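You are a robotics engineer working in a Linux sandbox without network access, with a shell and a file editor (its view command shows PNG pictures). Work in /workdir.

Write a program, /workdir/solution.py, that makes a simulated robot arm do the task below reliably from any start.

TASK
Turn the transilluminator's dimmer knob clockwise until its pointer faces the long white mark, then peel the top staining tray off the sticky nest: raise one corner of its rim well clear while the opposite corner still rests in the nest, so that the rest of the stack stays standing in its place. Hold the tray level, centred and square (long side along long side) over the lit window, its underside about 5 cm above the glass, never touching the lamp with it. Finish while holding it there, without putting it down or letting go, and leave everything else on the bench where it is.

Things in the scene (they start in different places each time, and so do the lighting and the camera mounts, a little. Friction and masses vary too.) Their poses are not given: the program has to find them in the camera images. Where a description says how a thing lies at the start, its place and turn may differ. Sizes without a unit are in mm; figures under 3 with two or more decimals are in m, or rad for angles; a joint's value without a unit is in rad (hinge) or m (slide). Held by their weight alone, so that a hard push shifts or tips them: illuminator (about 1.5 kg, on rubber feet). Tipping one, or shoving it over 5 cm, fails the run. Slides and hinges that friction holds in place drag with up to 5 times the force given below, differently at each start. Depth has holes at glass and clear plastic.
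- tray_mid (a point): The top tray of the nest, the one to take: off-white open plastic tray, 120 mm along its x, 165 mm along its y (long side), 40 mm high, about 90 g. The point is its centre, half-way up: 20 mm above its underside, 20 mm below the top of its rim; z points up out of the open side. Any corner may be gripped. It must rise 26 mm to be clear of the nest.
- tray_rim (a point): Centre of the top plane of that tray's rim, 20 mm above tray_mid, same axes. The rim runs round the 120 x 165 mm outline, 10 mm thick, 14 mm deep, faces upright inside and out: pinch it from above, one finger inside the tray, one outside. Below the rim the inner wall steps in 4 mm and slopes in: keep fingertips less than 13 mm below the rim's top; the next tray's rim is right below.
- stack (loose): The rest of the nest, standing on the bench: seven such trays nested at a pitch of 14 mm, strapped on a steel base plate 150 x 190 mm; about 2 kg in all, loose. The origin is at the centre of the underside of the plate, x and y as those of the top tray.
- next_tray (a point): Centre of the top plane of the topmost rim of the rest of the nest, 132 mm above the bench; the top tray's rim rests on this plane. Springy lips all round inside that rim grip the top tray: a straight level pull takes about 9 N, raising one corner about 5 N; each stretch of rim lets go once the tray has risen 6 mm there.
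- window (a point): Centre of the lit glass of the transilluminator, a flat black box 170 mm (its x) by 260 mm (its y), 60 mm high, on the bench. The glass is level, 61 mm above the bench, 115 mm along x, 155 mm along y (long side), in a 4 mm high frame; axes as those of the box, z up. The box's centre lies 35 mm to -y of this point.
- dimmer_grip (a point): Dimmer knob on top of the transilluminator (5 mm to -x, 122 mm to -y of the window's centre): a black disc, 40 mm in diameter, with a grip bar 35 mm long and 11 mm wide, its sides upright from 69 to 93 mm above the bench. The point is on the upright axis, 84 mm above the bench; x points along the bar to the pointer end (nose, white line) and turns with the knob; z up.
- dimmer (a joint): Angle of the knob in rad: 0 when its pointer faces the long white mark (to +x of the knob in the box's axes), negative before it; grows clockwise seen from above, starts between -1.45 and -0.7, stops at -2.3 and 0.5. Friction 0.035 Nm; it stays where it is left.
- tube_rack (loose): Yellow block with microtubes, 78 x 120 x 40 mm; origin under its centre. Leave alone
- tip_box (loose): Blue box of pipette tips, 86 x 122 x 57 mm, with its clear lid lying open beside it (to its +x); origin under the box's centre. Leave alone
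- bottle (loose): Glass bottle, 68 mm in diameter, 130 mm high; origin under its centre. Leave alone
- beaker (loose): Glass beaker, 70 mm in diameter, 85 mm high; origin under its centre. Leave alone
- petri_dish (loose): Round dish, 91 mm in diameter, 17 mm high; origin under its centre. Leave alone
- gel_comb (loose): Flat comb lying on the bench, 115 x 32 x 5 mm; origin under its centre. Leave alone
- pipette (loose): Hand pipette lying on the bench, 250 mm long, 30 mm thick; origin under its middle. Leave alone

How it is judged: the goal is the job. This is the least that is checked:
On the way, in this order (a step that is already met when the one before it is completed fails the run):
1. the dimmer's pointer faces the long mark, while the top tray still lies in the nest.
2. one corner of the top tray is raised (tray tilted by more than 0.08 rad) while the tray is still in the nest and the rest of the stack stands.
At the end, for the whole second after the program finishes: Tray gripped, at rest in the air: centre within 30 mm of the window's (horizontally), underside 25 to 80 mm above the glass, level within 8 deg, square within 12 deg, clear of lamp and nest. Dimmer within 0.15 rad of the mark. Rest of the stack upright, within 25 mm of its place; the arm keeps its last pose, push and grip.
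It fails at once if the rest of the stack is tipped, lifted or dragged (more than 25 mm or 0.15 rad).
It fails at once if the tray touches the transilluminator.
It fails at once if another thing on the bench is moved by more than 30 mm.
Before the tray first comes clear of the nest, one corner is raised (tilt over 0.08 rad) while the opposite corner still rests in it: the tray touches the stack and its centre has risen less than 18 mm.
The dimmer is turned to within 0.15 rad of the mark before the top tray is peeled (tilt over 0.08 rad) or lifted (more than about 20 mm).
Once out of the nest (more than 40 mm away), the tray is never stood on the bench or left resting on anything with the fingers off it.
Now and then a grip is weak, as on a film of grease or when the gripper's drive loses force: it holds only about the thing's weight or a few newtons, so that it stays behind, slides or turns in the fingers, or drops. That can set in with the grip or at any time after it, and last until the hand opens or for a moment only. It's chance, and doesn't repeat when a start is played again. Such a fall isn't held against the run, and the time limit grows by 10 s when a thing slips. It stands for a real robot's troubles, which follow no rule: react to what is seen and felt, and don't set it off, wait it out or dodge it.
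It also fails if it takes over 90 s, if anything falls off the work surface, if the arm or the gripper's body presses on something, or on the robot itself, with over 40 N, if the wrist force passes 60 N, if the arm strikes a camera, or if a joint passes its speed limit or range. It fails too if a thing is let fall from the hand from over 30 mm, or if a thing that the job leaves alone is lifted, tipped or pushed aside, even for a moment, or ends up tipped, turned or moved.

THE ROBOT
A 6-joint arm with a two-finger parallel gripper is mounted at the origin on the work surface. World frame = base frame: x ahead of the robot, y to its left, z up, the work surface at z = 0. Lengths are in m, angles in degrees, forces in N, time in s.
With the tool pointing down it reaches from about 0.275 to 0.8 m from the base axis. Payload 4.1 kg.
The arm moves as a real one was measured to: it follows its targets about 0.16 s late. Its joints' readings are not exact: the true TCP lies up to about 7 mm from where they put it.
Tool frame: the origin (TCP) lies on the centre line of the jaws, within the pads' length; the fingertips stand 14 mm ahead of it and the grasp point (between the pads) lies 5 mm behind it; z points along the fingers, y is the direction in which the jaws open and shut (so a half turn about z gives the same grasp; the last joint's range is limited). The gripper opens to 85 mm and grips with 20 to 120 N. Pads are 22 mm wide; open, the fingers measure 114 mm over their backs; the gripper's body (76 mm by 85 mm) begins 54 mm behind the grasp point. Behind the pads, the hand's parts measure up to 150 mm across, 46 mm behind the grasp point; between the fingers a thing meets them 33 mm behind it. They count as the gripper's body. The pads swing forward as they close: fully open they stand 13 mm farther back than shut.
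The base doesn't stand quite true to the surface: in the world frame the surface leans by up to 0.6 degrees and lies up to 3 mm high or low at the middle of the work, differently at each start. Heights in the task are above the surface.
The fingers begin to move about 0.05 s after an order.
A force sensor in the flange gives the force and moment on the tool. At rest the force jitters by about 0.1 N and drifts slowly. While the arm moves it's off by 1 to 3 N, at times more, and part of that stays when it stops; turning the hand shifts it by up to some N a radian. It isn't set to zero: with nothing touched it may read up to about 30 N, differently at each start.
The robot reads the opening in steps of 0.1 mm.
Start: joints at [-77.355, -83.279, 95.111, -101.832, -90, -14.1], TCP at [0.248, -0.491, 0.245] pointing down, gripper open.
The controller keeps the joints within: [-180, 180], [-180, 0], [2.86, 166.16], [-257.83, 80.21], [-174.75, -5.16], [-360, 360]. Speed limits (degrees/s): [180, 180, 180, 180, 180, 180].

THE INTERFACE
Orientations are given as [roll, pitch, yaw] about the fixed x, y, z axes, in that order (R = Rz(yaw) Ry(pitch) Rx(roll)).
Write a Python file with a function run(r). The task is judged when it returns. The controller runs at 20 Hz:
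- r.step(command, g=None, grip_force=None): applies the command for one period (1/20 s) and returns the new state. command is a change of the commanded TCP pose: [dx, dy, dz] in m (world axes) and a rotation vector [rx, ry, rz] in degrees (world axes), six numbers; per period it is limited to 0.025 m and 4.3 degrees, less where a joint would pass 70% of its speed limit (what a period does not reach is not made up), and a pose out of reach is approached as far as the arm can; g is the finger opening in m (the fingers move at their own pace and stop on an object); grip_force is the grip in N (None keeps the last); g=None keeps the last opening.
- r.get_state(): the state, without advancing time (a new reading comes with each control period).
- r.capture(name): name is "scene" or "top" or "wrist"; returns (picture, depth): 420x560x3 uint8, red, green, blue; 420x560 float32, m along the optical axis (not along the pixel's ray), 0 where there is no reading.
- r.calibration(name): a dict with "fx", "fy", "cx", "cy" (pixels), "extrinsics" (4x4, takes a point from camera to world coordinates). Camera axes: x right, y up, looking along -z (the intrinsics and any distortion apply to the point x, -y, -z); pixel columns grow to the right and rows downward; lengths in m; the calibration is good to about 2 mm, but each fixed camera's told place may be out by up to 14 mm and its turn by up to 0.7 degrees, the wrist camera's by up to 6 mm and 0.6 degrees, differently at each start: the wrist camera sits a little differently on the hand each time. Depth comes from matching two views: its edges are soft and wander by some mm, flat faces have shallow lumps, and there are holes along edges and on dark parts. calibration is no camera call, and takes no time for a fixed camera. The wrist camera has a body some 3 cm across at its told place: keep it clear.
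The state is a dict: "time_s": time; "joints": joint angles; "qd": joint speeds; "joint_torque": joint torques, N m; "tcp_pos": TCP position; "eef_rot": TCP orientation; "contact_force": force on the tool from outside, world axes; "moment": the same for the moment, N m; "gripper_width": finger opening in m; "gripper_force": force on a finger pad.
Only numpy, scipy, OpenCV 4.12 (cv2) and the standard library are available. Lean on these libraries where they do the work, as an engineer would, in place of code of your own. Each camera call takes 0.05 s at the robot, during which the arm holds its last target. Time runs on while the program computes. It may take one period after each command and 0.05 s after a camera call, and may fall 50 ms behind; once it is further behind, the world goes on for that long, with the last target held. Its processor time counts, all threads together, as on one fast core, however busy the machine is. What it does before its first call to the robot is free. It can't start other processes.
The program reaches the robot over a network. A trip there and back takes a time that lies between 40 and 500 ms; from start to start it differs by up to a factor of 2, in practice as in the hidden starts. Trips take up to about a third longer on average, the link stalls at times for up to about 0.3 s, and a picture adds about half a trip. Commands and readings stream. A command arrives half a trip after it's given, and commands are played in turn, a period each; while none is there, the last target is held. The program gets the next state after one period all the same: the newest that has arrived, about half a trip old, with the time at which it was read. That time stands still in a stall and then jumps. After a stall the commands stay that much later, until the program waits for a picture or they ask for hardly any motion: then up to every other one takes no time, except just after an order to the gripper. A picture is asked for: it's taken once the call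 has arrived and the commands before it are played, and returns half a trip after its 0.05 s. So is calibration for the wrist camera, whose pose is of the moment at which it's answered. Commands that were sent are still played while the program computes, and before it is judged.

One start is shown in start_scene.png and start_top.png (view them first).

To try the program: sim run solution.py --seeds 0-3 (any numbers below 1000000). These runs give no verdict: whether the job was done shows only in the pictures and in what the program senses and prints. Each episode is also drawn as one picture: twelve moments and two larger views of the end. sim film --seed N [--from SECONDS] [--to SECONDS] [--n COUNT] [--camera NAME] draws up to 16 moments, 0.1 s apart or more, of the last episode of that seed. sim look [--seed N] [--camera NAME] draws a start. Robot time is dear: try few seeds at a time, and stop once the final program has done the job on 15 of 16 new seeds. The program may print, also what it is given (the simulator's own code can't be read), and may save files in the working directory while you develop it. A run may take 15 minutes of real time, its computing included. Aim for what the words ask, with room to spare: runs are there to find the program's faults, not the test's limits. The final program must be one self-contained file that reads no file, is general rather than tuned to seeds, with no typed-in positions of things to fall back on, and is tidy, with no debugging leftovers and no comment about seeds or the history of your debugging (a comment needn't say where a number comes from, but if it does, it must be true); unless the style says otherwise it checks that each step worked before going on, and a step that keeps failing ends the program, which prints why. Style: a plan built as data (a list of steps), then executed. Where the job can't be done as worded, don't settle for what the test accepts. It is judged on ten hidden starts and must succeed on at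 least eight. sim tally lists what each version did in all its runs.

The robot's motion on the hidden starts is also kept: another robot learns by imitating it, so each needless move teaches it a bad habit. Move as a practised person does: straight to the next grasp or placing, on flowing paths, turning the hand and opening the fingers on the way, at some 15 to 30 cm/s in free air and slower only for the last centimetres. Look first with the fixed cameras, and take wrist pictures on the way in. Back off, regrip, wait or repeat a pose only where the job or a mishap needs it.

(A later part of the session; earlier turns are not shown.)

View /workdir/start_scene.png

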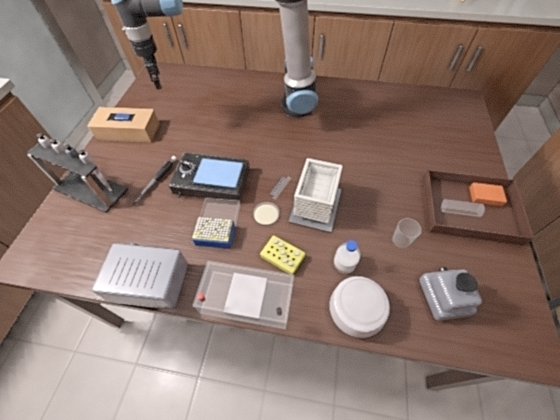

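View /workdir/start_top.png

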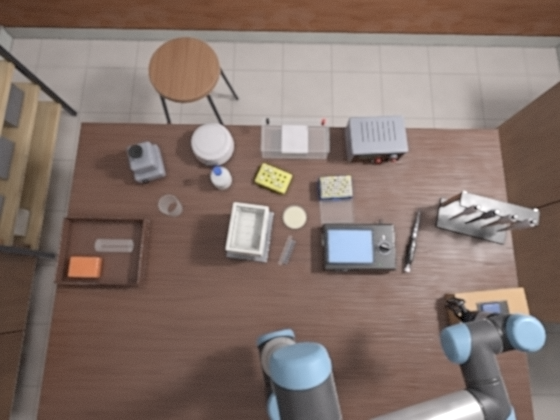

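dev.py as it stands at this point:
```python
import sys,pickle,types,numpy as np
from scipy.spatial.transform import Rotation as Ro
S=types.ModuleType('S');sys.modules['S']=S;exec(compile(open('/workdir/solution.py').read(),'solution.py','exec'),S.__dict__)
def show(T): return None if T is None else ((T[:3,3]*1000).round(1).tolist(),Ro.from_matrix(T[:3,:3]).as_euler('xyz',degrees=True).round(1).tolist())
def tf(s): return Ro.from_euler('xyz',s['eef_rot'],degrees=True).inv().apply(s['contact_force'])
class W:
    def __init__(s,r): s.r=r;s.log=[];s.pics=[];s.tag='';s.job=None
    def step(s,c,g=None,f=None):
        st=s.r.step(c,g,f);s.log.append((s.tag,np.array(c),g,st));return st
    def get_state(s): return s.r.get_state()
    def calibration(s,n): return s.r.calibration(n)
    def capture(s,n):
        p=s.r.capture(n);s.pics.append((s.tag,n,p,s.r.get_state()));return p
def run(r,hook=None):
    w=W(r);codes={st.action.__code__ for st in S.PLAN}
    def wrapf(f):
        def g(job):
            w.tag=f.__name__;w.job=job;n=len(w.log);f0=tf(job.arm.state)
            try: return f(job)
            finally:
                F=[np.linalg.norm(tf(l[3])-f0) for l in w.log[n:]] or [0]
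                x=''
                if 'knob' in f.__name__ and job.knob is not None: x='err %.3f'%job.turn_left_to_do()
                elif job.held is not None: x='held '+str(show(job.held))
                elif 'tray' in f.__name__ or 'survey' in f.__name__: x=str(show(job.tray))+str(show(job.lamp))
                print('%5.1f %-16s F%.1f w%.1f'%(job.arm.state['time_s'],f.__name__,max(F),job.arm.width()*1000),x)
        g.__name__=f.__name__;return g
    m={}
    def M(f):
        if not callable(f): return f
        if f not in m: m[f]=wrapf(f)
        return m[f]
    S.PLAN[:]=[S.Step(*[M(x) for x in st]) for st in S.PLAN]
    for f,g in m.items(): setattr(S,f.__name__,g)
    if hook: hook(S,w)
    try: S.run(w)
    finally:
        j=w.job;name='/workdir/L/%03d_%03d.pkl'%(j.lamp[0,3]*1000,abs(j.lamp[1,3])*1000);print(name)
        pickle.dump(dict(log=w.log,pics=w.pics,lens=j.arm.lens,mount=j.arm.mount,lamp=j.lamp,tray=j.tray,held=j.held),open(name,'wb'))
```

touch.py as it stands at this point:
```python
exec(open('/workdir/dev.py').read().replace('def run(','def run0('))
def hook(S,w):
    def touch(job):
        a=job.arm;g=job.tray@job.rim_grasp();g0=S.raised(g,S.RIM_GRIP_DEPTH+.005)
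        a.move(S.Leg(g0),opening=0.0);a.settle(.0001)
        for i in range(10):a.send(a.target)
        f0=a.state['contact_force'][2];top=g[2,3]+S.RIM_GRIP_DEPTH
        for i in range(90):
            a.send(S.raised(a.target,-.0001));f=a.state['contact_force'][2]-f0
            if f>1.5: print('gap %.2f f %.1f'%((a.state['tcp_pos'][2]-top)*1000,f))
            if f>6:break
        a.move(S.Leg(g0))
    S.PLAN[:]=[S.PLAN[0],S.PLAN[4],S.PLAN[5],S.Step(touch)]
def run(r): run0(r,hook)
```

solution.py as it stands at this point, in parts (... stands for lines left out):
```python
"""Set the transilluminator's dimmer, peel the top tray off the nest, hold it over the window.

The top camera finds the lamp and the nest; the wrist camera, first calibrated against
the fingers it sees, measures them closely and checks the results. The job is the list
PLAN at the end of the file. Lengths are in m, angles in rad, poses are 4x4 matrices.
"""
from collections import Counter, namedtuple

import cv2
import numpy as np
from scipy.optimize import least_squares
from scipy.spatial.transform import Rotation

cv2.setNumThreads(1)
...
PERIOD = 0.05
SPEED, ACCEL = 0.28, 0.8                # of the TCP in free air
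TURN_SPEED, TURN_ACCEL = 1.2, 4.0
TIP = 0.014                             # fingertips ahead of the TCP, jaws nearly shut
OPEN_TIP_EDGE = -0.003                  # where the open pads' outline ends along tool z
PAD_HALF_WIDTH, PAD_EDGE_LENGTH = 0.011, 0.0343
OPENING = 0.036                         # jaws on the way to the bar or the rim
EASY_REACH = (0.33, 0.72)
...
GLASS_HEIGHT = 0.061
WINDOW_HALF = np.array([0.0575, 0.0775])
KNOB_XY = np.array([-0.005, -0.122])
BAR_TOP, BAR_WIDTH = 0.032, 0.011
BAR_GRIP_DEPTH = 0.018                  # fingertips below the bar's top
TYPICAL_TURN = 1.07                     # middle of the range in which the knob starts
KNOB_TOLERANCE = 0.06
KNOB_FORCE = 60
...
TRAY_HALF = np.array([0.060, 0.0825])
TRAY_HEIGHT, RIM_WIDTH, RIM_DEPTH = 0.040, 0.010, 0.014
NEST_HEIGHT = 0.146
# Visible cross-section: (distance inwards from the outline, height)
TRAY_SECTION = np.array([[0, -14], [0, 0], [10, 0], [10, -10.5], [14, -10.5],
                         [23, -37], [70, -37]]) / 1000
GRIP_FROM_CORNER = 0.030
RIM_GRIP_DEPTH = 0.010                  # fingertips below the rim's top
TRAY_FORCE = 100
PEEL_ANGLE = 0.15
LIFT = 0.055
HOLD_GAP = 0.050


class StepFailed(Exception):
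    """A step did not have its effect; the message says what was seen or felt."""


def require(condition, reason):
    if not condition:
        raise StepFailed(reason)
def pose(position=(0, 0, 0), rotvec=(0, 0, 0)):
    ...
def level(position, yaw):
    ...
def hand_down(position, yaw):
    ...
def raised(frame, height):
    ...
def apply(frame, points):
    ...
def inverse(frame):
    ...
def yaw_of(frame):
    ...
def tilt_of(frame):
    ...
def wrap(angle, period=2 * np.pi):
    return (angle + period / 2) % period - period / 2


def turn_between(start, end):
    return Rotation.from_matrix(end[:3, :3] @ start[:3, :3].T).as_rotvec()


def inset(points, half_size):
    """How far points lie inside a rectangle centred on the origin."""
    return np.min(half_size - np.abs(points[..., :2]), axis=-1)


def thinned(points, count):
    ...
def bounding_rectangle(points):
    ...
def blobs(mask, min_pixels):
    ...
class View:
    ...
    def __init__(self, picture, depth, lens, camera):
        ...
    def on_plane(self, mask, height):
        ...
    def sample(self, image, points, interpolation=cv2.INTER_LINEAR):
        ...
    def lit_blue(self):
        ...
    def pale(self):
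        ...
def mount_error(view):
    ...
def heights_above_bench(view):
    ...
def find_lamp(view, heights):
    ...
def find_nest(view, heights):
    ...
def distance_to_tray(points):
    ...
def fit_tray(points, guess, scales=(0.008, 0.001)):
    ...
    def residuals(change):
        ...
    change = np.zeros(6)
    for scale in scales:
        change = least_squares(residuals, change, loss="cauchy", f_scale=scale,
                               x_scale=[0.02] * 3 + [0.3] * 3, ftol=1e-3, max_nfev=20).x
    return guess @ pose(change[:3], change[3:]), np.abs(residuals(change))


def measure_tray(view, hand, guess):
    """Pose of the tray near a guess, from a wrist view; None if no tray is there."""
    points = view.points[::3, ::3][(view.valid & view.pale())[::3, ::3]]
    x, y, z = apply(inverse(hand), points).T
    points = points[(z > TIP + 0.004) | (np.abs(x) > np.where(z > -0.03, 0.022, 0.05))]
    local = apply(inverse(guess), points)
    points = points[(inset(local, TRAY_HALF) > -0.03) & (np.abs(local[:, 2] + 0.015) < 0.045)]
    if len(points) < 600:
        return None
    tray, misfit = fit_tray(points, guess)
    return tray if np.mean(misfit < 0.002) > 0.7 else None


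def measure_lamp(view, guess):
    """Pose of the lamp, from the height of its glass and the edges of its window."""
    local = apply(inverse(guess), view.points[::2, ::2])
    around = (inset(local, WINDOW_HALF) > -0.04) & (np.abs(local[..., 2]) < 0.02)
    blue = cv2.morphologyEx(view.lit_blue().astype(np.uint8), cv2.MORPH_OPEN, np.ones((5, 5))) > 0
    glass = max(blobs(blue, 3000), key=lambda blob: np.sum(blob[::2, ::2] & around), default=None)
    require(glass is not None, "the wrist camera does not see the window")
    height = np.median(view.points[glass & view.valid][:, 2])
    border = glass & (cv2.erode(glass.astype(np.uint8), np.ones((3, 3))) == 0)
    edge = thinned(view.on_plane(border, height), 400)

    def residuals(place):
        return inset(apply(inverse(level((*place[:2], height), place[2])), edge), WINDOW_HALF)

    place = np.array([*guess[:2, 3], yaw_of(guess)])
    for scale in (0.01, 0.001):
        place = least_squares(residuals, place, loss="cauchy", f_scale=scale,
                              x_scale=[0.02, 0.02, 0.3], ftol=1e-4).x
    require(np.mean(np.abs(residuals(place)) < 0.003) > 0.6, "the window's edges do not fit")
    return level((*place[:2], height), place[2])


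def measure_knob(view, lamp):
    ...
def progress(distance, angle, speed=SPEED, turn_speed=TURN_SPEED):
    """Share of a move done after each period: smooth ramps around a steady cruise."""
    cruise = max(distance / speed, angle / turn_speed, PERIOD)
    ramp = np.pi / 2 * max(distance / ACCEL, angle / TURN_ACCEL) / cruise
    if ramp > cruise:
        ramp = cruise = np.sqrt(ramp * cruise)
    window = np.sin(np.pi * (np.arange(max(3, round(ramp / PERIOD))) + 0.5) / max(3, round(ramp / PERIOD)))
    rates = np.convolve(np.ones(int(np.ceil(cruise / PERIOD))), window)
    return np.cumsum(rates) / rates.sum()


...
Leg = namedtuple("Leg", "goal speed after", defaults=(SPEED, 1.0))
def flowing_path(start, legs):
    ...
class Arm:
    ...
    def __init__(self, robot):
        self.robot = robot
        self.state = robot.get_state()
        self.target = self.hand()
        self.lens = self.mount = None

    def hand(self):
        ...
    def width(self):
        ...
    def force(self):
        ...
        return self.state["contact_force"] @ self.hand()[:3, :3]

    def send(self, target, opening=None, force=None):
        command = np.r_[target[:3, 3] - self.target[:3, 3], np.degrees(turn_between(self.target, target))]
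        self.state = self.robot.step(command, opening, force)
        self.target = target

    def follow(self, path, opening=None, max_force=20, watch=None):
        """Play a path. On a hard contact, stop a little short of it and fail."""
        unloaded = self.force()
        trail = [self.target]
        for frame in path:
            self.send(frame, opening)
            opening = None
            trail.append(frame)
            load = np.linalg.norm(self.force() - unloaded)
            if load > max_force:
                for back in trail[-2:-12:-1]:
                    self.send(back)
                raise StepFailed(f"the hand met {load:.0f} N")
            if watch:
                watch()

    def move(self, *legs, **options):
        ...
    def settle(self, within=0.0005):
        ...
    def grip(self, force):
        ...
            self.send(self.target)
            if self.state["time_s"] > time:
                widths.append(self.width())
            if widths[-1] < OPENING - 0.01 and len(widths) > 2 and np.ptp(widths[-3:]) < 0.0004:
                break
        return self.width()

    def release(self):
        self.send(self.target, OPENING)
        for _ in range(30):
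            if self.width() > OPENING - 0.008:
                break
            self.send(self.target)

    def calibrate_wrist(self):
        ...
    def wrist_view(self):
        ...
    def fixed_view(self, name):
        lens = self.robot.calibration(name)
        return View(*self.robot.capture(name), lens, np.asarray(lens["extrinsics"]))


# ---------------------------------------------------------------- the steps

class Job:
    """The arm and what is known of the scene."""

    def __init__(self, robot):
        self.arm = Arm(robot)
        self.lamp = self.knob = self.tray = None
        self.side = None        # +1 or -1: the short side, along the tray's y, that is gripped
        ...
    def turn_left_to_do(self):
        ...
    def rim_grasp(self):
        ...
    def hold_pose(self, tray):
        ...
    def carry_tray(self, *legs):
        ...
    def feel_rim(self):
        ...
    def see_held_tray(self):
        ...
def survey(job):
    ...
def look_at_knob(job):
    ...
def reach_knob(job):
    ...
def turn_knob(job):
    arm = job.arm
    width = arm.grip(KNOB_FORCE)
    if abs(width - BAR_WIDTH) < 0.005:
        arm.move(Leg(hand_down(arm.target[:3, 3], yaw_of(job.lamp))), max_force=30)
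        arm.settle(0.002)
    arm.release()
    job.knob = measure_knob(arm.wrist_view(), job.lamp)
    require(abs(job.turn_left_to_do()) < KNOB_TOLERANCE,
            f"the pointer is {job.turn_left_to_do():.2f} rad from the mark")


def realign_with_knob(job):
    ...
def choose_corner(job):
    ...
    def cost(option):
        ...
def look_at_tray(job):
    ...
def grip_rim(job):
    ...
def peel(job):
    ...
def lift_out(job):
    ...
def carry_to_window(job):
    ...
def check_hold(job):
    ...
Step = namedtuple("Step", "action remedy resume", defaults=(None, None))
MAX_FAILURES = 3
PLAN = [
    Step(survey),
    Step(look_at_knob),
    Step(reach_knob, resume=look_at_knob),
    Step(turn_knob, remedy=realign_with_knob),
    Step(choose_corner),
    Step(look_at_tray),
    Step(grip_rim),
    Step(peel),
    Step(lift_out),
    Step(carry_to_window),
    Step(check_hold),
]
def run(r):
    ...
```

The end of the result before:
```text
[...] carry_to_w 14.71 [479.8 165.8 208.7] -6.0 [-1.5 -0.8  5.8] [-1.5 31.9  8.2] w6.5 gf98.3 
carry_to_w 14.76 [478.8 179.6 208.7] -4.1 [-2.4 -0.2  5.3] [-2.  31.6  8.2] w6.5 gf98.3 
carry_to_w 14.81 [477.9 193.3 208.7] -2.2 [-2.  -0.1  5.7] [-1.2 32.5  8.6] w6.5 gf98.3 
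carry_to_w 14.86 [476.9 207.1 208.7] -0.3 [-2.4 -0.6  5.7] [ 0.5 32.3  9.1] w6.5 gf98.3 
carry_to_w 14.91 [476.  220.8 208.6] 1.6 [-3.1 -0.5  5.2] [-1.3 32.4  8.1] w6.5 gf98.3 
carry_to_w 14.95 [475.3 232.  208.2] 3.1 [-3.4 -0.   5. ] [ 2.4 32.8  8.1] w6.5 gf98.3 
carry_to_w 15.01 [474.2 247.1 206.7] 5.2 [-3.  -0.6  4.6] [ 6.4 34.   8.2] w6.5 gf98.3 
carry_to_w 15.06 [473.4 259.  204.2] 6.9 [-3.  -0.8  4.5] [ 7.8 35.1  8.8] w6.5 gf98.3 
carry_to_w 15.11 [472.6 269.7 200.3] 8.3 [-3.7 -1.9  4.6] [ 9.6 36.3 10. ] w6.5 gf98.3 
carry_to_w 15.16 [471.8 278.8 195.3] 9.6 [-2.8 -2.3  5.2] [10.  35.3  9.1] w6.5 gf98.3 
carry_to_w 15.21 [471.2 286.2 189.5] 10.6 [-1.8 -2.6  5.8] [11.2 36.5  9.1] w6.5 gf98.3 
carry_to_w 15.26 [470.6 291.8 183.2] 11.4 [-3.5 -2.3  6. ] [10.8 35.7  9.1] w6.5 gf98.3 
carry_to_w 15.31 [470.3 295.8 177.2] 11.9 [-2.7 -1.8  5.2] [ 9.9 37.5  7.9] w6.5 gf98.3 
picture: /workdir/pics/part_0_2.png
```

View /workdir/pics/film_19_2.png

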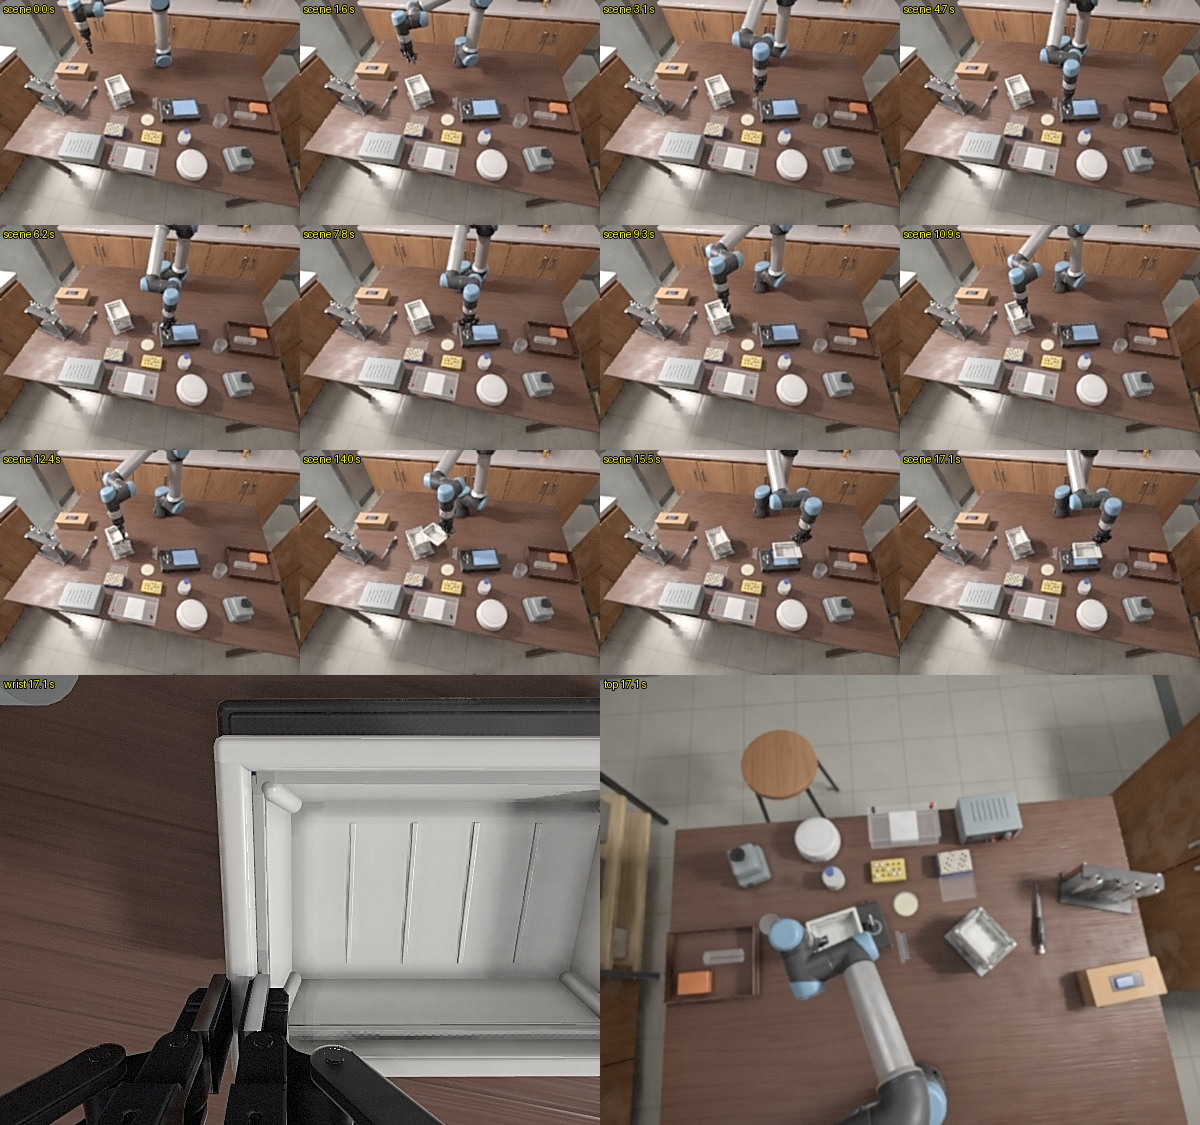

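```bash
cd /workdir; python3 - <<'E'
s=open('solution.py').read()
def rep(a,b):
    global s
    assert s.count(a)==1,a
    s=s.replace(a,b)
rep("RIM_GRIP_DEPTH = 0.010 ","RIM_GRIP_DEPTH = 0.011 ")
rep("LIFT = 0.055\n","CLEAR_RISE, CARRY_RISE = 0.038, 0.055   # of the tray above its seat in the nest\n")
rep("HOLD_GAP = 0.050\n","HOLD_GAP = 0.050\nMAX_TILT = 0.9                          # of a tray that can still be taken or levelled\nSEARCH_HEIGHT = 0.36\n")
rep("from collections import Counter, namedtuple\n","from collections import Counter, deque, namedtuple\nfrom itertools import product\n")
rep('''def inset(''','''def levelled(frame, height):
    return level((*frame[:2, 3], height), yaw_of(frame))


def separation(start, end):
    """Distance and angle between two poses."""
    return np.linalg.norm(end[:3, 3] - start[:3, 3]), np.linalg.norm(turn_between(start, end))


def inset(''')
a=s.index("def measure_tray");b=s.index("def measure_lamp")
s=s[:a]+'''def off_the_hand(points, hand):
    """Which points do not belong to the gripper."""
    x, _, z = np.moveaxis(apply(inverse(hand), points), -1, 0)
    return (z > TIP + 0.004) | (np.abs(x) > np.where(z > -0.03, 0.022, 0.05))


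def measure_tray(view, hand, guesses):
    """Pose of the tray near one of the guesses, from a wrist view; None if no tray is there."""
    points = view.points[::3, ::3][(view.valid & view.pale())[::3, ::3]]
    points = points[off_the_hand(points, hand)]
    for guess in guesses:
        local = apply(inverse(guess), points)
        near = points[(inset(local, TRAY_HALF) > -0.03) & (np.abs(local[:, 2] + 0.015) < 0.045)]
        if len(near) < 600:
            continue
        tray, _ = fit_tray(near, guess)
        # Judge by the tray's own space alone: it may lie on or against other pale things.
        local = apply(inverse(tray), thinned(points, 2000))
        local = local[(inset(local, TRAY_HALF) > -0.002) & (np.abs(local[:, 2] + 0.015) < 0.03)]
        on_tray = local[np.abs(distance_to_tray(local)) < 0.002]
        rim = on_tray[on_tray[:, 2] > -0.003]
        if len(on_tray) > max(200, 0.8 * len(local)) and len(rim) > 30 and np.ptp(rim[:, :2], axis=0).min() > 0.06:
            return tray
    return None


def tray_guesses(view, mask):
    """Rough poses for each part of the mask that is large enough to be an upright tray."""
    for blob in blobs(mask, 1500):
        points = thinned(view.points[blob], 1500).astype(float)
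        normal = np.linalg.eigh(np.cov(points.T))[1][:, 0]
        lean = Rotation.align_vectors([normal * np.sign(normal[2])], [(0, 0, 1)])[0]
        flat = lean.apply(points, inverse=True)
        centre, yaw, size = bounding_rectangle(flat)
        if size[0] > 0.07 and size[1] > 0.11:
            for quarter in (0, np.pi / 2):
                guess = pose(rotvec=lean.as_rotvec()) @ level((*centre, np.percentile(flat[:, 2], 90)), yaw + quarter)
                yield fit_tray(points, guess, (0.015, 0.004))[0]


'''+s[b:]
rep('''    window = np.sin(np.pi * (np.arange(max(3, round(ramp / PERIOD))) + 0.5) / max(3, round(ramp / PERIOD)))
''','''    ticks = max(3, round(ramp / PERIOD))
    window = np.sin(np.pi * (np.arange(ticks) + 0.5) / ticks)
''')
a=s.index("    def follow(");b=s.index("    def grip(")
s=s[:a]+'''    def follow(self, path, opening=None, max_force=15, watch=None):
        """Play a path. Backs away from a sudden force; brakes if `watch` finds fault."""
        trail, forces = deque([self.target], maxlen=10), deque([self.force()], maxlen=10)
        for frame in path:
            self.send(frame, opening)
            opening = None
            trail.append(frame)
            forces.append(self.force())
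            load = np.linalg.norm(forces[-1] - forces[0])
            if load > max_force:
                for back in reversed(trail):
                    self.send(back)
                raise StepFailed(f"the hand met {load:.0f} N")
            fault = watch and watch()
            if fault:
                self.brake(inverse(trail[-2]) @ frame)
                raise StepFailed(fault)

    def brake(self, stride):
        for share in (0.8, 0.6, 0.4, 0.2):
            self.send(self.target @ pose(share * stride[:3, 3], share * turn_between(np.eye(4), stride)))

    def move(self, *legs, **options):
        self.follow(flowing_path(self.target, legs), **options)

    def approach(self, grasp, standoff, speed):
        """Come down along the fingers; fingers already astride the thing just line up."""
        offset = apply(inverse(grasp), self.target[:3, 3])
        if np.hypot(*offset[:2]) < 0.006 and offset[2] > -standoff:
            self.move(Leg(grasp, speed))
        else:
            self.move(Leg(grasp @ pose((0, 0, -standoff))), Leg(grasp, speed, after=0.5))

    def settle(self, within=0.002):
        """Let the arm catch up with its target."""
        for _ in range(40):
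            distance, angle = separation(self.hand(), self.target)
            if distance < within and angle < 6 * within:
                return
            self.send(self.target)
        self.target = self.hand()
        raise StepFailed("the arm does not reach its target")

'''+s[b:]
a=s.index("    def grip(");b=s.index("    def release(")
s=s[:a]+'''    def grip(self, force, thickness):
        """Close the jaws on something, and check that it is there and firmly held."""
        self.settle(0.003)
        self.send(self.target, 0.0, force)
        widths = [self.width()]
        for _ in range(40):
            time = self.state["time_s"]
            self.send(self.target)
            if self.state["time_s"] > time:
                widths.append(self.width())
            if widths[-1] < OPENING - 0.01 and len(widths) > 2 and np.ptp(widths[-3:]) < 0.0004:
                break
        # The fingers flex, so the opening reads a few mm less than the thing is thick.
        require(-0.006 < self.width() - thickness < 0.003, f"the jaws closed to {self.width() * 1000:.1f} mm")
        require(self.state["gripper_force"] > force / 2, "the grip is weak")
        self.grip_width = self.width()

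    def grip_fault(self):
        """The opening moves when the grip slackens or the thing slides out."""
        if abs(self.width() - self.grip_width) > 0.002:
            return f"the grip changed: {self.width() * 1000:.1f} mm, {self.state['gripper_force']:.0f} N"
        return None

'''+s[b:]
rep("self.lens = self.mount = None","self.lens = self.mount = self.grip_width = None")
rep('''    def release(self):
        self.send(self.target, OPENING)
''','''    def release(self):
        self.send(self.target, OPENING)
''')
a=s.index("class Job:")
s=s[:a]+'''def rim_grasps():
    """Each way to pinch the rim beside a corner: (TCP in the tray's frame, opposite corner, cost).

    Tool x, and with it the wrist camera, points along the rim away from the corner. The
    camera sees most of a tray that is held by a short side and lies to the tool's +y.
    """
    for signs, along in product(product((1, -1), repeat=2), (0, 1)):
        corner = signs * TRAY_HALF
        inward = np.where(np.arange(2) == along, GRIP_FROM_CORNER, RIM_WIDTH / 2)
        heading = -np.eye(2)[along] * signs
        grasp = hand_down((*(corner - signs * inward), TIP - RIM_GRIP_DEPTH), np.arctan2(heading[1], heading[0]))
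        yield grasp, np.array([*-corner, -RIM_DEPTH]), 1.0 * along + 0.3 * (inverse(grasp)[1, 3] < 0)


class Job:
    """The arm and what is known of the scene."""

    def __init__(self, robot):
        self.arm = Arm(robot)
        self.lamp = self.knob = None
        self.tray = None                    # where the tray was last seen at rest
        self.seat = None                    # where it lay in the nest
        self.grasp = self.far_corner = None  # in the tray's frame
        self.held = None                    # the gripped tray in the tool frame
        self.obstacles = np.empty((0, 3))   # points around a fallen tray

    def in_nest(self, tray):
        x, y, z = apply(inverse(self.seat), tray[:3, 3])
        return np.hypot(x, y) < 0.015 and -0.007 < z < 0.02

    def is_next_tray(self, tray):
        """The rest of the stack shows just such a tray, one pitch lower."""
        return np.linalg.norm(apply(inverse(self.seat), tray[:3, 3]) + (0, 0, RIM_DEPTH)) < 0.007

    def hold_pose(self, tray):
        """Where a tray is to be held: over the window, by the lesser turn."""
        yaw = yaw_of(tray) + wrap(yaw_of(self.lamp) - yaw_of(tray), np.pi)
        return level(self.lamp[:3, 3] + (0, 0, HOLD_GAP + TRAY_HEIGHT), yaw)

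    def held_tray(self):
        return self.arm.target @ self.held

    def carry(self, *legs):
        """Move the gripped tray along legs given as poses of the tray."""
        self.arm.move(*(leg._replace(goal=leg.goal @ inverse(self.held)) for leg in legs),
                      watch=self.arm.grip_fault)

    def see_held_tray(self):
        """Measure how the tray sits in the fingers; it may have sagged about the pads."""
        view, hand = self.arm.wrist_view(), self.arm.hand()
        sag = np.cross(self.held[:3, 3], (0, 0, 1)) / np.linalg.norm(self.held[:2, 3])
        tray = measure_tray(view, hand, (hand @ pose(rotvec=sag * angle) @ self.held for angle in (0, 0.35, 0.7)))
        require(tray is not None and self.arm.width() > 0.3 * RIM_WIDTH, "the tray is not in the fingers")
        self.held = inverse(hand) @ tray
        self.arm.grip_width = self.arm.width()


def survey(job):
    view = job.arm.fixed_view("top")
    heights = heights_above_bench(view)
    job.lamp, job.tray = find_lamp(view, heights), find_nest(view, heights)
    job.arm.calibrate_wrist()


def look_at_knob(job):
    over = hand_down(apply(job.lamp, (*KNOB_XY, 0.125)), yaw_of(job.lamp) + TYPICAL_TURN)
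    job.arm.move(Leg(over @ pose((-0.015, 0, 0))), opening=OPENING)
    job.arm.settle()
    view = job.arm.wrist_view()
    job.lamp = measure_lamp(view, job.lamp)
    job.knob = measure_knob(view, job.lamp)


def grip_knob(job):
    grasp = hand_down(job.knob[:3, 3] + (0, 0, TIP - BAR_GRIP_DEPTH), yaw_of(job.knob))
    job.arm.approach(grasp, standoff=0.05, speed=0.12)
    job.arm.grip(KNOB_FORCE, BAR_WIDTH)


def turn_knob(job):
    arm = job.arm
    arm.move(Leg(hand_down(arm.target[:3, 3], yaw_of(job.lamp))), max_force=30, watch=arm.grip_fault)
    arm.settle(0.003)


def release_knob(job):
    job.arm.release()
    job.knob = measure_knob(job.arm.wrist_view(), job.lamp)


def check_pointer(job):
    error = wrap(yaw_of(job.knob) - yaw_of(job.lamp))
    require(abs(error) < KNOB_TOLERANCE, f"the pointer is {error:.2f} rad from the mark")


def choose_corner(job):
    """Take the corner that is free, well within reach, and costs the least travel and turning."""
    def cost(option):
        grasp, _, effort = option
        stops = [job.arm.target, job.tray @ grasp, job.hold_pose(job.tray) @ grasp]
        effort += sum(np.dot(separation(a, b), (1, 0.3)) for a, b in zip(stops, stops[1:]))
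        radii = np.array([np.hypot(*stop[:2, 3]) for stop in stops[1:]])
        strain = np.abs(radii - np.clip(radii, *EASY_REACH)).sum()
        x, y, z = apply(inverse(stops[1]), job.obstacles).T
        in_way = (((z < TIP + 0.005) & (np.abs(x) < 0.02) & (np.abs(y) < 0.042))
                  | ((z < -0.035) & (np.abs(x) < 0.05) & (np.abs(y) < 0.07))
                  | ((z < -0.09) & (np.abs(x - 0.03) < 0.08) & (np.abs(y) < 0.07)))
        return effort + 20 * strain + 0.2 * in_way.sum()

    job.grasp, job.far_corner, _ = min(rim_grasps(), key=cost)


def look_at_tray(job):
    arm = job.arm
    over = job.tray @ job.grasp @ pose((0, 0, -0.07))
    climb = over[2, 3] - arm.target[2, 3]
    arm.move(Leg(raised(arm.target, max(climb, 0))), Leg(raised(over, max(-climb, 0)), after=0.45),
             Leg(over, after=0.7), opening=OPENING)
    see_tray(job)


def see_tray(job):
    job.arm.settle()
    tray = measure_tray(job.arm.wrist_view(), job.arm.hand(), [job.tray])
    require(tray is not None, "the wrist camera does not find the tray")
    if job.seat is None:
        job.seat = tray
    require(not job.is_next_tray(tray), "the tray has left the nest")
    job.tray = tray


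def grip_rim(job):
    job.arm.approach(job.tray @ job.grasp, standoff=0.035, speed=0.1)
    job.arm.grip(TRAY_FORCE, RIM_WIDTH)
    job.held = inverse(job.grasp)


def peel(job):
    """Hinge the tray up about the corner opposite the fingers."""
    if not job.in_nest(job.tray):
        return
    corner = job.far_corner
    hinge = np.cross((0, 0, 1), corner) / np.linalg.norm(corner[:2])
    angle = max(PEEL_ANGLE - turn_between(np.eye(4), inverse(job.seat) @ job.tray) @ hinge, 0)
    shares = progress(angle * 2 * np.linalg.norm(TRAY_HALF), angle, speed=0.04)
    job.arm.follow((job.tray @ pose(corner, hinge * angle * share) @ pose(-corner) @ inverse(job.held)
                    for share in shares), max_force=20, watch=job.arm.grip_fault)
    job.see_held_tray()
    require(tilt_of(job.held_tray()) > 0.7 * PEEL_ANGLE, "the corner has not come up")


def lift_clear(job):
    clear = levelled(job.tray, job.seat[2, 3] + CLEAR_RISE)
    if job.in_nest(job.tray):
        job.carry(Leg(clear, 0.1))
    else:
        clear[2, 3] = max(clear[2, 3], job.tray[2, 3] + 0.05)
        job.carry(Leg(raised(job.tray, 0.03), 0.1), Leg(clear, after=0.5))
    job.see_held_tray()
    distance, angle = separation(job.held_tray(), clear)
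    require(distance < 0.008 and angle < 0.08, "the tray has shifted in the fingers")


def carry_to_window(job):
    tray = job.held_tray()
    hold = job.hold_pose(tray)
    if np.hypot(*(hold - tray)[:2, 3]) < 0.05:
        job.carry(Leg(hold, 0.15))
        return
    height = job.seat[2, 3] + CARRY_RISE
    job.carry(Leg(levelled(tray, height)), Leg(levelled(hold, height), after=0.1 if tilt_of(tray) < 0.1 else 0.8),
              Leg(hold, 0.15, after=0.85))


def check_hold(job):
    job.arm.settle()
    job.see_held_tray()
    distance, angle = separation(job.held_tray(), job.hold_pose(job.held_tray()))
    require(distance < 0.008 and angle < 0.05, f"the tray is {distance * 1000:.0f} mm and {angle:.2f} rad off")


def let_go_of_tray(job):
    """Lower a doubtfully held tray back to where it lay, open, and see how it lies."""
    arm = job.arm
    if job.held is not None and arm.width() > 0.3 * RIM_WIDTH:
        # A tray that has slid down arrives before the hand does: stop short by that much.
        slid = max(job.held[2, 3] - inverse(job.grasp)[2, 3], 0)
        arm.move(Leg(raised(job.tray @ job.grasp, slid + 0.003), 0.08))
        arm.settle(0.003)
    job.held = None
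    arm.release()
    see_tray(job)


def reseat_hold(job):
    """Go on with a tray that is still in the fingers, however it now sits there."""
    job.arm.settle(0.005)
    job.see_held_tray()
    require(tilt_of(job.held @ job.grasp) < MAX_TILT, "the tray hangs too steeply to be levelled")


def search_for_tray(job):
    """Look down from high above the place where the tray was lost."""
    arm = job.arm
    require(arm.width() < 0.3 * RIM_WIDTH or arm.width() > OPENING - 0.01, "something still hangs in the fingers")
    job.held = None
    spot = (arm.target @ inverse(job.grasp))[:2, 3]
    for ahead in (0, 0.15, -0.15):
        high = hand_down((*spot, SEARCH_HEIGHT), yaw_of(arm.target)) @ pose((ahead, 0, 0))
        radius = np.hypot(*high[:2, 3])
        high[:2, 3] *= np.clip(radius, *EASY_REACH) / radius
        rise = max(min(0.05, SEARCH_HEIGHT - arm.target[2, 3]), 0)
        arm.move(Leg(raised(arm.target, rise)), Leg(high, after=0.3), opening=OPENING)
        arm.settle()
        view, hand = arm.wrist_view(), arm.hand()
        solid = view.valid & off_the_hand(view.points, hand)
        at_lamp, at_nest = (apply(inverse(frame), view.points) for frame in (job.lamp, job.seat))
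        loose = (solid & view.pale() & (at_lamp[..., 2] > 0.01 - GLASS_HEIGHT)
                 & ((inset(at_lamp + (0, 0.035, 0), (0.092, 0.137)) < 0) | (at_lamp[..., 2] > 0.008))
                 & ((inset(at_nest, (0.08, 0.1)) < 0) | (at_nest[..., 2] > 0.004 - RIM_DEPTH)))
        for guess in [job.seat, *tray_guesses(view, loose)]:
            tray = measure_tray(view, hand, [guess])
            if tray is not None and not job.is_next_tray(tray) and tilt_of(tray) < MAX_TILT:
                points = thinned(view.points[solid], 10000)
                job.tray, job.obstacles = tray, points[inset(apply(inverse(tray), points), TRAY_HALF) < -0.008]
                return
    raise StepFailed("the tray is not to be found lying open side up")


# ---------------------------------------------------------------- the plan

# Each step names what comes next when it has worked and when it has failed.
Step = namedtuple("Step", "action then otherwise")
MAX_FAILURES = 4

PLAN = [
    Step(survey, then=look_at_knob, otherwise=survey),
    Step(look_at_knob, then=grip_knob, otherwise=look_at_knob),
    Step(grip_knob, then=turn_knob, otherwise=release_knob),
    Step(turn_knob, then=release_knob, otherwise=release_knob),
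    Step(release_knob, then=check_pointer, otherwise=look_at_knob),
    Step(check_pointer, then=choose_corner, otherwise=grip_knob),
    Step(choose_corner, then=look_at_tray, otherwise=None),
    Step(look_at_tray, then=grip_rim, otherwise=look_at_tray),
    Step(grip_rim, then=peel, otherwise=let_go_of_tray),
    Step(peel, then=lift_clear, otherwise=let_go_of_tray),
    Step(lift_clear, then=carry_to_window, otherwise=let_go_of_tray),
    Step(carry_to_window, then=check_hold, otherwise=reseat_hold),
    Step(check_hold, then=None, otherwise=reseat_hold),
    # Reached only after a mishap
    Step(let_go_of_tray, then=grip_rim, otherwise=search_for_tray),
    Step(reseat_hold, then=carry_to_window, otherwise=search_for_tray),
    Step(search_for_tray, then=choose_corner, otherwise=None),
]


def run(r):
    job, failures = Job(r), Counter()
    steps = {step.action: step for step in PLAN}
    action = PLAN[0].action
    while action is not None:
        try:
            action(job)
            action = steps[action].then
        except StepFailed as failure:
            print(f"{action.__name__} failed: {failure}")
            failures[action] += 1
            if steps[action].otherwise is None or failures[action] >= MAX_FAILURES:
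                print(f"Giving up at {action.__name__}: the job is not done.")
                return
            action = steps[action].otherwise
    print("Done: the dimmer is set and the tray is held over the window.")
'''
open('solution.py','w').write(s)
s=open('dev.py').read()
s=s.replace("job.turn_left_to_do()","S.wrap(S.yaw_of(job.knob)-S.yaw_of(job.lamp))").replace("held=j.held)","held=j.held,seat=j.seat,grasp=j.grasp)")
s=s.replace("        st=s.r.step","        if s.inj: g,f=s.inj(s,g,f)\n        st=s.r.step").replace("s.job=None","s.job=None;s.inj=None")
s=s.replace("x=str(show(job.tray))+str(show(job.lamp))","x=str(show(job.tray))")
open('dev.py','w').write(s)
E
cat > inj.py <<'E'
# development only: loosen the jaws at a chosen moment, to exercise the recovery steps
exec(open('/workdir/dev.py').read().replace('def run(','def run0('))
def make(tag,tick,width,dur):
    def hook(S,w):
        st=dict(n=0,k=None)
        def inj(w,g,f):
            if st['k'] is None and w.tag==tag:
                st['n']+=1
                if st['n']==tick: st['k']=0;print('   INJECT',tag,tick,width);return width,20
            elif st['k'] is not None:
                st['k']+=1
                if st['k']==dur and g is None: return 0.0,100
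                if g is not None: st['k']=999
            return g,f
        w.inj=inj
    return hook
E
mk(){ echo "exec(open('/workdir/inj.py').read())
def run(r): run0(r,make($2))" > $1; }
mk i1.py "'carry_to_window',28,0.0125,10"; mk i2.py "'lift_clear',6,0.012,10"; mk i3.py "'turn_knob',4,0.034,30"
sim run i1.py --seeds 2,3; sim run i2.py --seeds 1; sim run i3.py --seeds 4
```

```text
seed 2: ran (25.84 s, 0.23 s of it while the program computed)
  peaks (forces smoothed over 0.04 s; joint_speed as a share of its limit): {'wrist_N': 7.82, 'joint_speed': 0.37}
  printed:
      0.0 survey           F0.0 w85.4 ([466.9, -241.1, 146.0], [0.0, 0.0, 127.8])
      3.7 look_at_knob     F7.3 w36.0 err 0.886
      5.3 grip_knob        F6.7 w9.5 err 0.886
      6.6 turn_knob        F7.6 w9.5 err 0.886
      7.1 release_knob     F4.7 w36.0 err 0.003
      7.1 check_pointer    F0.0 w36.0 
      7.1 choose_corner    F0.0 w36.0 
      9.5 look_at_tray     F5.3 w36.0 ([457.9, -249.9, 149.6], [-0.1, 0.7, 125.9])
     11.1 grip_rim         F3.9 w6.7 held ([30.0, 77.5, 3.0], [180.0, 0.0, 180.0])
     12.2 peel             F6.2 w6.7 held ([29.0, 77.1, 4.0], [-180.0, -0.1, -179.9])
     12.9 lift_clear       F1.8 w6.7 held ([29.0, 77.0, 4.5], [179.6, -0.0, -179.8])
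       INJECT carry_to_window 28 0.0125
     14.6 carry_to_window  F3.1 w12.5 held ([29.0, 77.0, 4.5], [179.6, -0.0, -179.8])
    carry_to_window failed: the grip changed: 12.1 mm, 0 N
     15.1 reseat_hold      F1.2 w0.0 held ([29.0, 77.0, 4.5], [179.6, -0.0, -179.8])
    reseat_hold failed: the tray is not in the fingers
     16.7 search_for_tray  F1.4 w36.0 ([478.6, -38.3, 49.2], [-2.0, 0.8, -179.8])
     16.7 choose_corner    F0.0 w36.0 
     19.4 look_at_tray     F2.2 w36.0 ([477.7, -36.9, 47.4], [-2.0, 0.7, -179.7])
     20.8 grip_rim         F4.9 w6.7 held ([30.0, 77.5, 3.0], [180.0, 0.0, 180.0])
     20.8 peel             F0.0 w6.7 held ([30.0, 77.5, 3.0], [180.0, 0.0, 180.0])
     22.2 lift_clear       F5.0 w6.7 held ([29.8, 77.2, 3.9], [180.0, -0.1, -179.8])
     24.0 carry_to_window  F1.8 w6.7 held ([29.8, 77.2, 3.9], [180.0, -0.1, -179.8])
     24.4 check_hold       F1.5 w6.7 held ([29.7, 77.1, 4.0], [179.9, 0.1, -179.7])
    Done: the dimmer is set and the tray is held over the window.
    /workdir/L/515_233.pkl
seed 3: ran (27.53 s, 0.24 s of it while the program computed)
  peaks (forces smoothed over 0.04 s; joint_speed as a share of its limit): {'wrist_N': 6.94, 'joint_speed': 0.37}
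  printed:
      0.0 survey           F0.0 w85.4 ([492.6, -324.0, 146.0], [0.0, 0.0, 67.1])
      3.8 look_at_knob     F6.8 w36.0 err 1.003
      5.4 grip_knob        F6.5 w9.5 err 1.003
      6.9 turn_knob        F6.7 w9.5 err 1.003
      7.5 release_knob     F6.6 w36.0 err 0.012
      7.5 check_pointer    F0.0 w36.0 
      7.5 choose_corner    F0.0 w36.0 
     10.9 look_at_tray     F6.2 w36.0 ([494.2, -316.2, 146.2], [-1.4, 0.2, 67.9])
     12.4 grip_rim         F5.1 w6.8 held ([30.0, 77.5, 3.0], [180.0, 0.0, 180.0])
     13.5 peel             F7.2 w6.7 held ([29.2, 76.7, 3.5], [180.0, -0.0, -179.6])
     14.2 lift_clear       F2.3 w6.7 held ([29.6, 76.2, 4.4], [179.4, 0.0, -179.8])
       INJECT carry_to_window 28 0.0125
     15.9 carry_to_window  F3.1 w12.5 held ([29.6, 76.2, 4.4], [179.4, 0.0, -179.8])
    carry_to_window failed: the grip changed: 12.1 mm, 0 N
     16.4 reseat_hold      F1.5 w0.0 held ([29.6, 76.2, 4.4], [179.4, 0.0, -179.8])
    reseat_hold failed: the tray is not in the fingers
     18.0 search_for_tray  F2.0 w36.0 ([395.2, 56.8, 40.8], [-0.6, 1.3, 138.3])
     18.0 choose_corner    F0.0 w36.0 
     20.9 look_at_tray     F4.3 w36.0 ([393.0, 56.4, 38.2], [0.0, 1.2, 138.4])
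     22.4 grip_rim         F11.2 w6.7 held ([30.0, 77.5, 3.0], [-180.0, 0.0, 0.0])
     22.4 peel             F0.0 w6.7 held ([30.0, 77.5, 3.0], [-180.0, 0.0, 0.0])
     23.9 lift_clear       F9.0 w6.7 held ([30.5, 76.6, 4.2], [-179.4, -0.2, 0.1])
     25.7 carry_to_window  F3.0 w6.7 held ([30.5, 76.6, 4.2], [-179.4, -0.2, 0.1])
     26.1 check_hold       F0.8 w6.7 held ([30.8, 76.5, 4.3], [-179.5, -0.1, 0.1])
    Done: the dimmer is set and the tray is held over the window.
    /workdir/L/450_334.pkl
seed 2 drawn, picture: /workdir/pics/film_21_2.png
seed 3 drawn, picture: /workdir/pics/film_21_3.png
2 run
seed 1: ran (19.16 s)
  peaks (forces smoothed over 0.04 s; joint_speed as a share of its limit): {'wrist_N': 55.25, 'joint_speed': 0.36}
  printed:
      0.0 survey           F0.0 w85.4 ([620.3, -37.6, 146.0], [0.0, 0.0, 104.9])
      3.7 look_at_knob     F9.4 w36.0 err 0.862
      5.3 grip_knob        F9.2 w9.5 err 0.862
      6.7 turn_knob        F5.9 w9.5 err 0.862
      7.1 release_knob     F7.0 w36.0 err 0.008
      7.1 check_pointer    F0.0 w36.0 
      7.1 choose_corner    F0.0 w36.0 
      9.5 look_at_tray     F6.6 w36.0 ([631.9, -60.7, 151.0], [-0.4, 0.4, 104.5])
     11.0 grip_rim         F6.3 w6.7 held ([30.0, 77.5, 3.0], [180.0, 0.0, 180.0])
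     11.4 peel             F4.9 w9.9 held ([30.0, 77.5, 3.0], [180.0, 0.0, 180.0])
    peel failed: the grip changed: 9.7 mm, 11 N
     12.3 let_go_of_tray   F2.7 w36.0 ([631.9, -59.7, 150.9], [-0.3, 0.7, 104.0])
     13.0 grip_rim         F6.8 w6.8 held ([30.0, 77.5, 3.0], [180.0, 0.0, 180.0])
     14.1 peel             F7.3 w6.7 held ([29.8, 76.9, 3.5], [180.0, 0.1, 179.8])
       INJECT lift_clear 6 0.012
     14.7 lift_clear       F3.0 w12.0 held ([29.8, 76.9, 3.5], [180.0, 0.1, 179.8])
    lift_clear failed: the grip changed: 11.8 mm, 0 N
     17.3 let_go_of_tray   F55.4 w0.0 held ([29.8, 76.9, 3.5], [180.0, 0.1, 179.8])
    let_go_of_tray failed: the arm does not reach its target
     17.7 search_for_tray  F57.7 w36.0 ([631.9, -59.7, 150.9], [-0.3, 0.7, 104.0])
    search_for_tray failed: the hand met 19 N
    Giving up at search_for_tray: the job is not done.
    /workdir/L/439_255.pkl
seed 1 drawn, picture: /workdir/pics/film_22_1.png
1 run
seed 4: ran (20.37 s, 0.15 s of it while the program computed)
  peaks (forces smoothed over 0.04 s; joint_speed as a share of its limit): {'wrist_N': 8.96, 'joint_speed': 0.36}
  printed:
      0.0 survey           F0.0 w85.4 ([419.6, -164.1, 146.0], [0.0, 0.0, 17.5])
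      3.9 look_at_knob     F16.3 w36.0 err 1.189
      5.8 grip_knob        F7.4 w9.5 err 1.189
       INJECT turn_knob 4 0.034
      6.4 turn_knob        F6.1 w34.0 err 1.189
    turn_knob failed: the grip changed: 16.7 mm, 0 N
      6.7 release_knob     F1.0 w36.0 err 1.153
      6.7 check_pointer    F0.0 w36.0 
    check_pointer failed: the pointer is 1.15 rad from the mark
      8.1 grip_knob        F9.1 w9.5 err 1.153
      9.7 turn_knob        F10.3 w9.5 err 1.153
     10.3 release_knob     F6.1 w36.0 err 0.013
     10.3 check_pointer    F0.0 w36.0 
     10.3 choose_corner    F0.0 w36.0 
     12.7 look_at_tray     F1.7 w36.0 ([430.1, -171.1, 155.4], [-0.7, 0.3, 17.7])
     14.3 grip_rim         F8.6 w6.8 held ([30.0, 77.5, 3.0], [-180.0, 0.0, 0.0])
     15.5 peel             F10.5 w6.8 held ([30.1, 76.7, 3.5], [-180.0, 0.1, -0.0])
     16.1 lift_clear       F3.0 w6.8 held ([30.4, 76.9, 3.9], [-179.5, -0.0, -0.1])
     18.5 carry_to_window  F1.9 w6.8 held ([30.4, 76.9, 3.9], [-179.5, -0.0, -0.1])
     19.0 check_hold       F1.3 w6.8 held ([30.3, 76.8, 4.0], [-179.5, -0.0, -0.0])
    Done: the dimmer is set and the tray is held over the window.
    /workdir/L/492_267.pkl
seed 4 drawn, picture: /workdir/pics/film_23_4.png
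1 run
```

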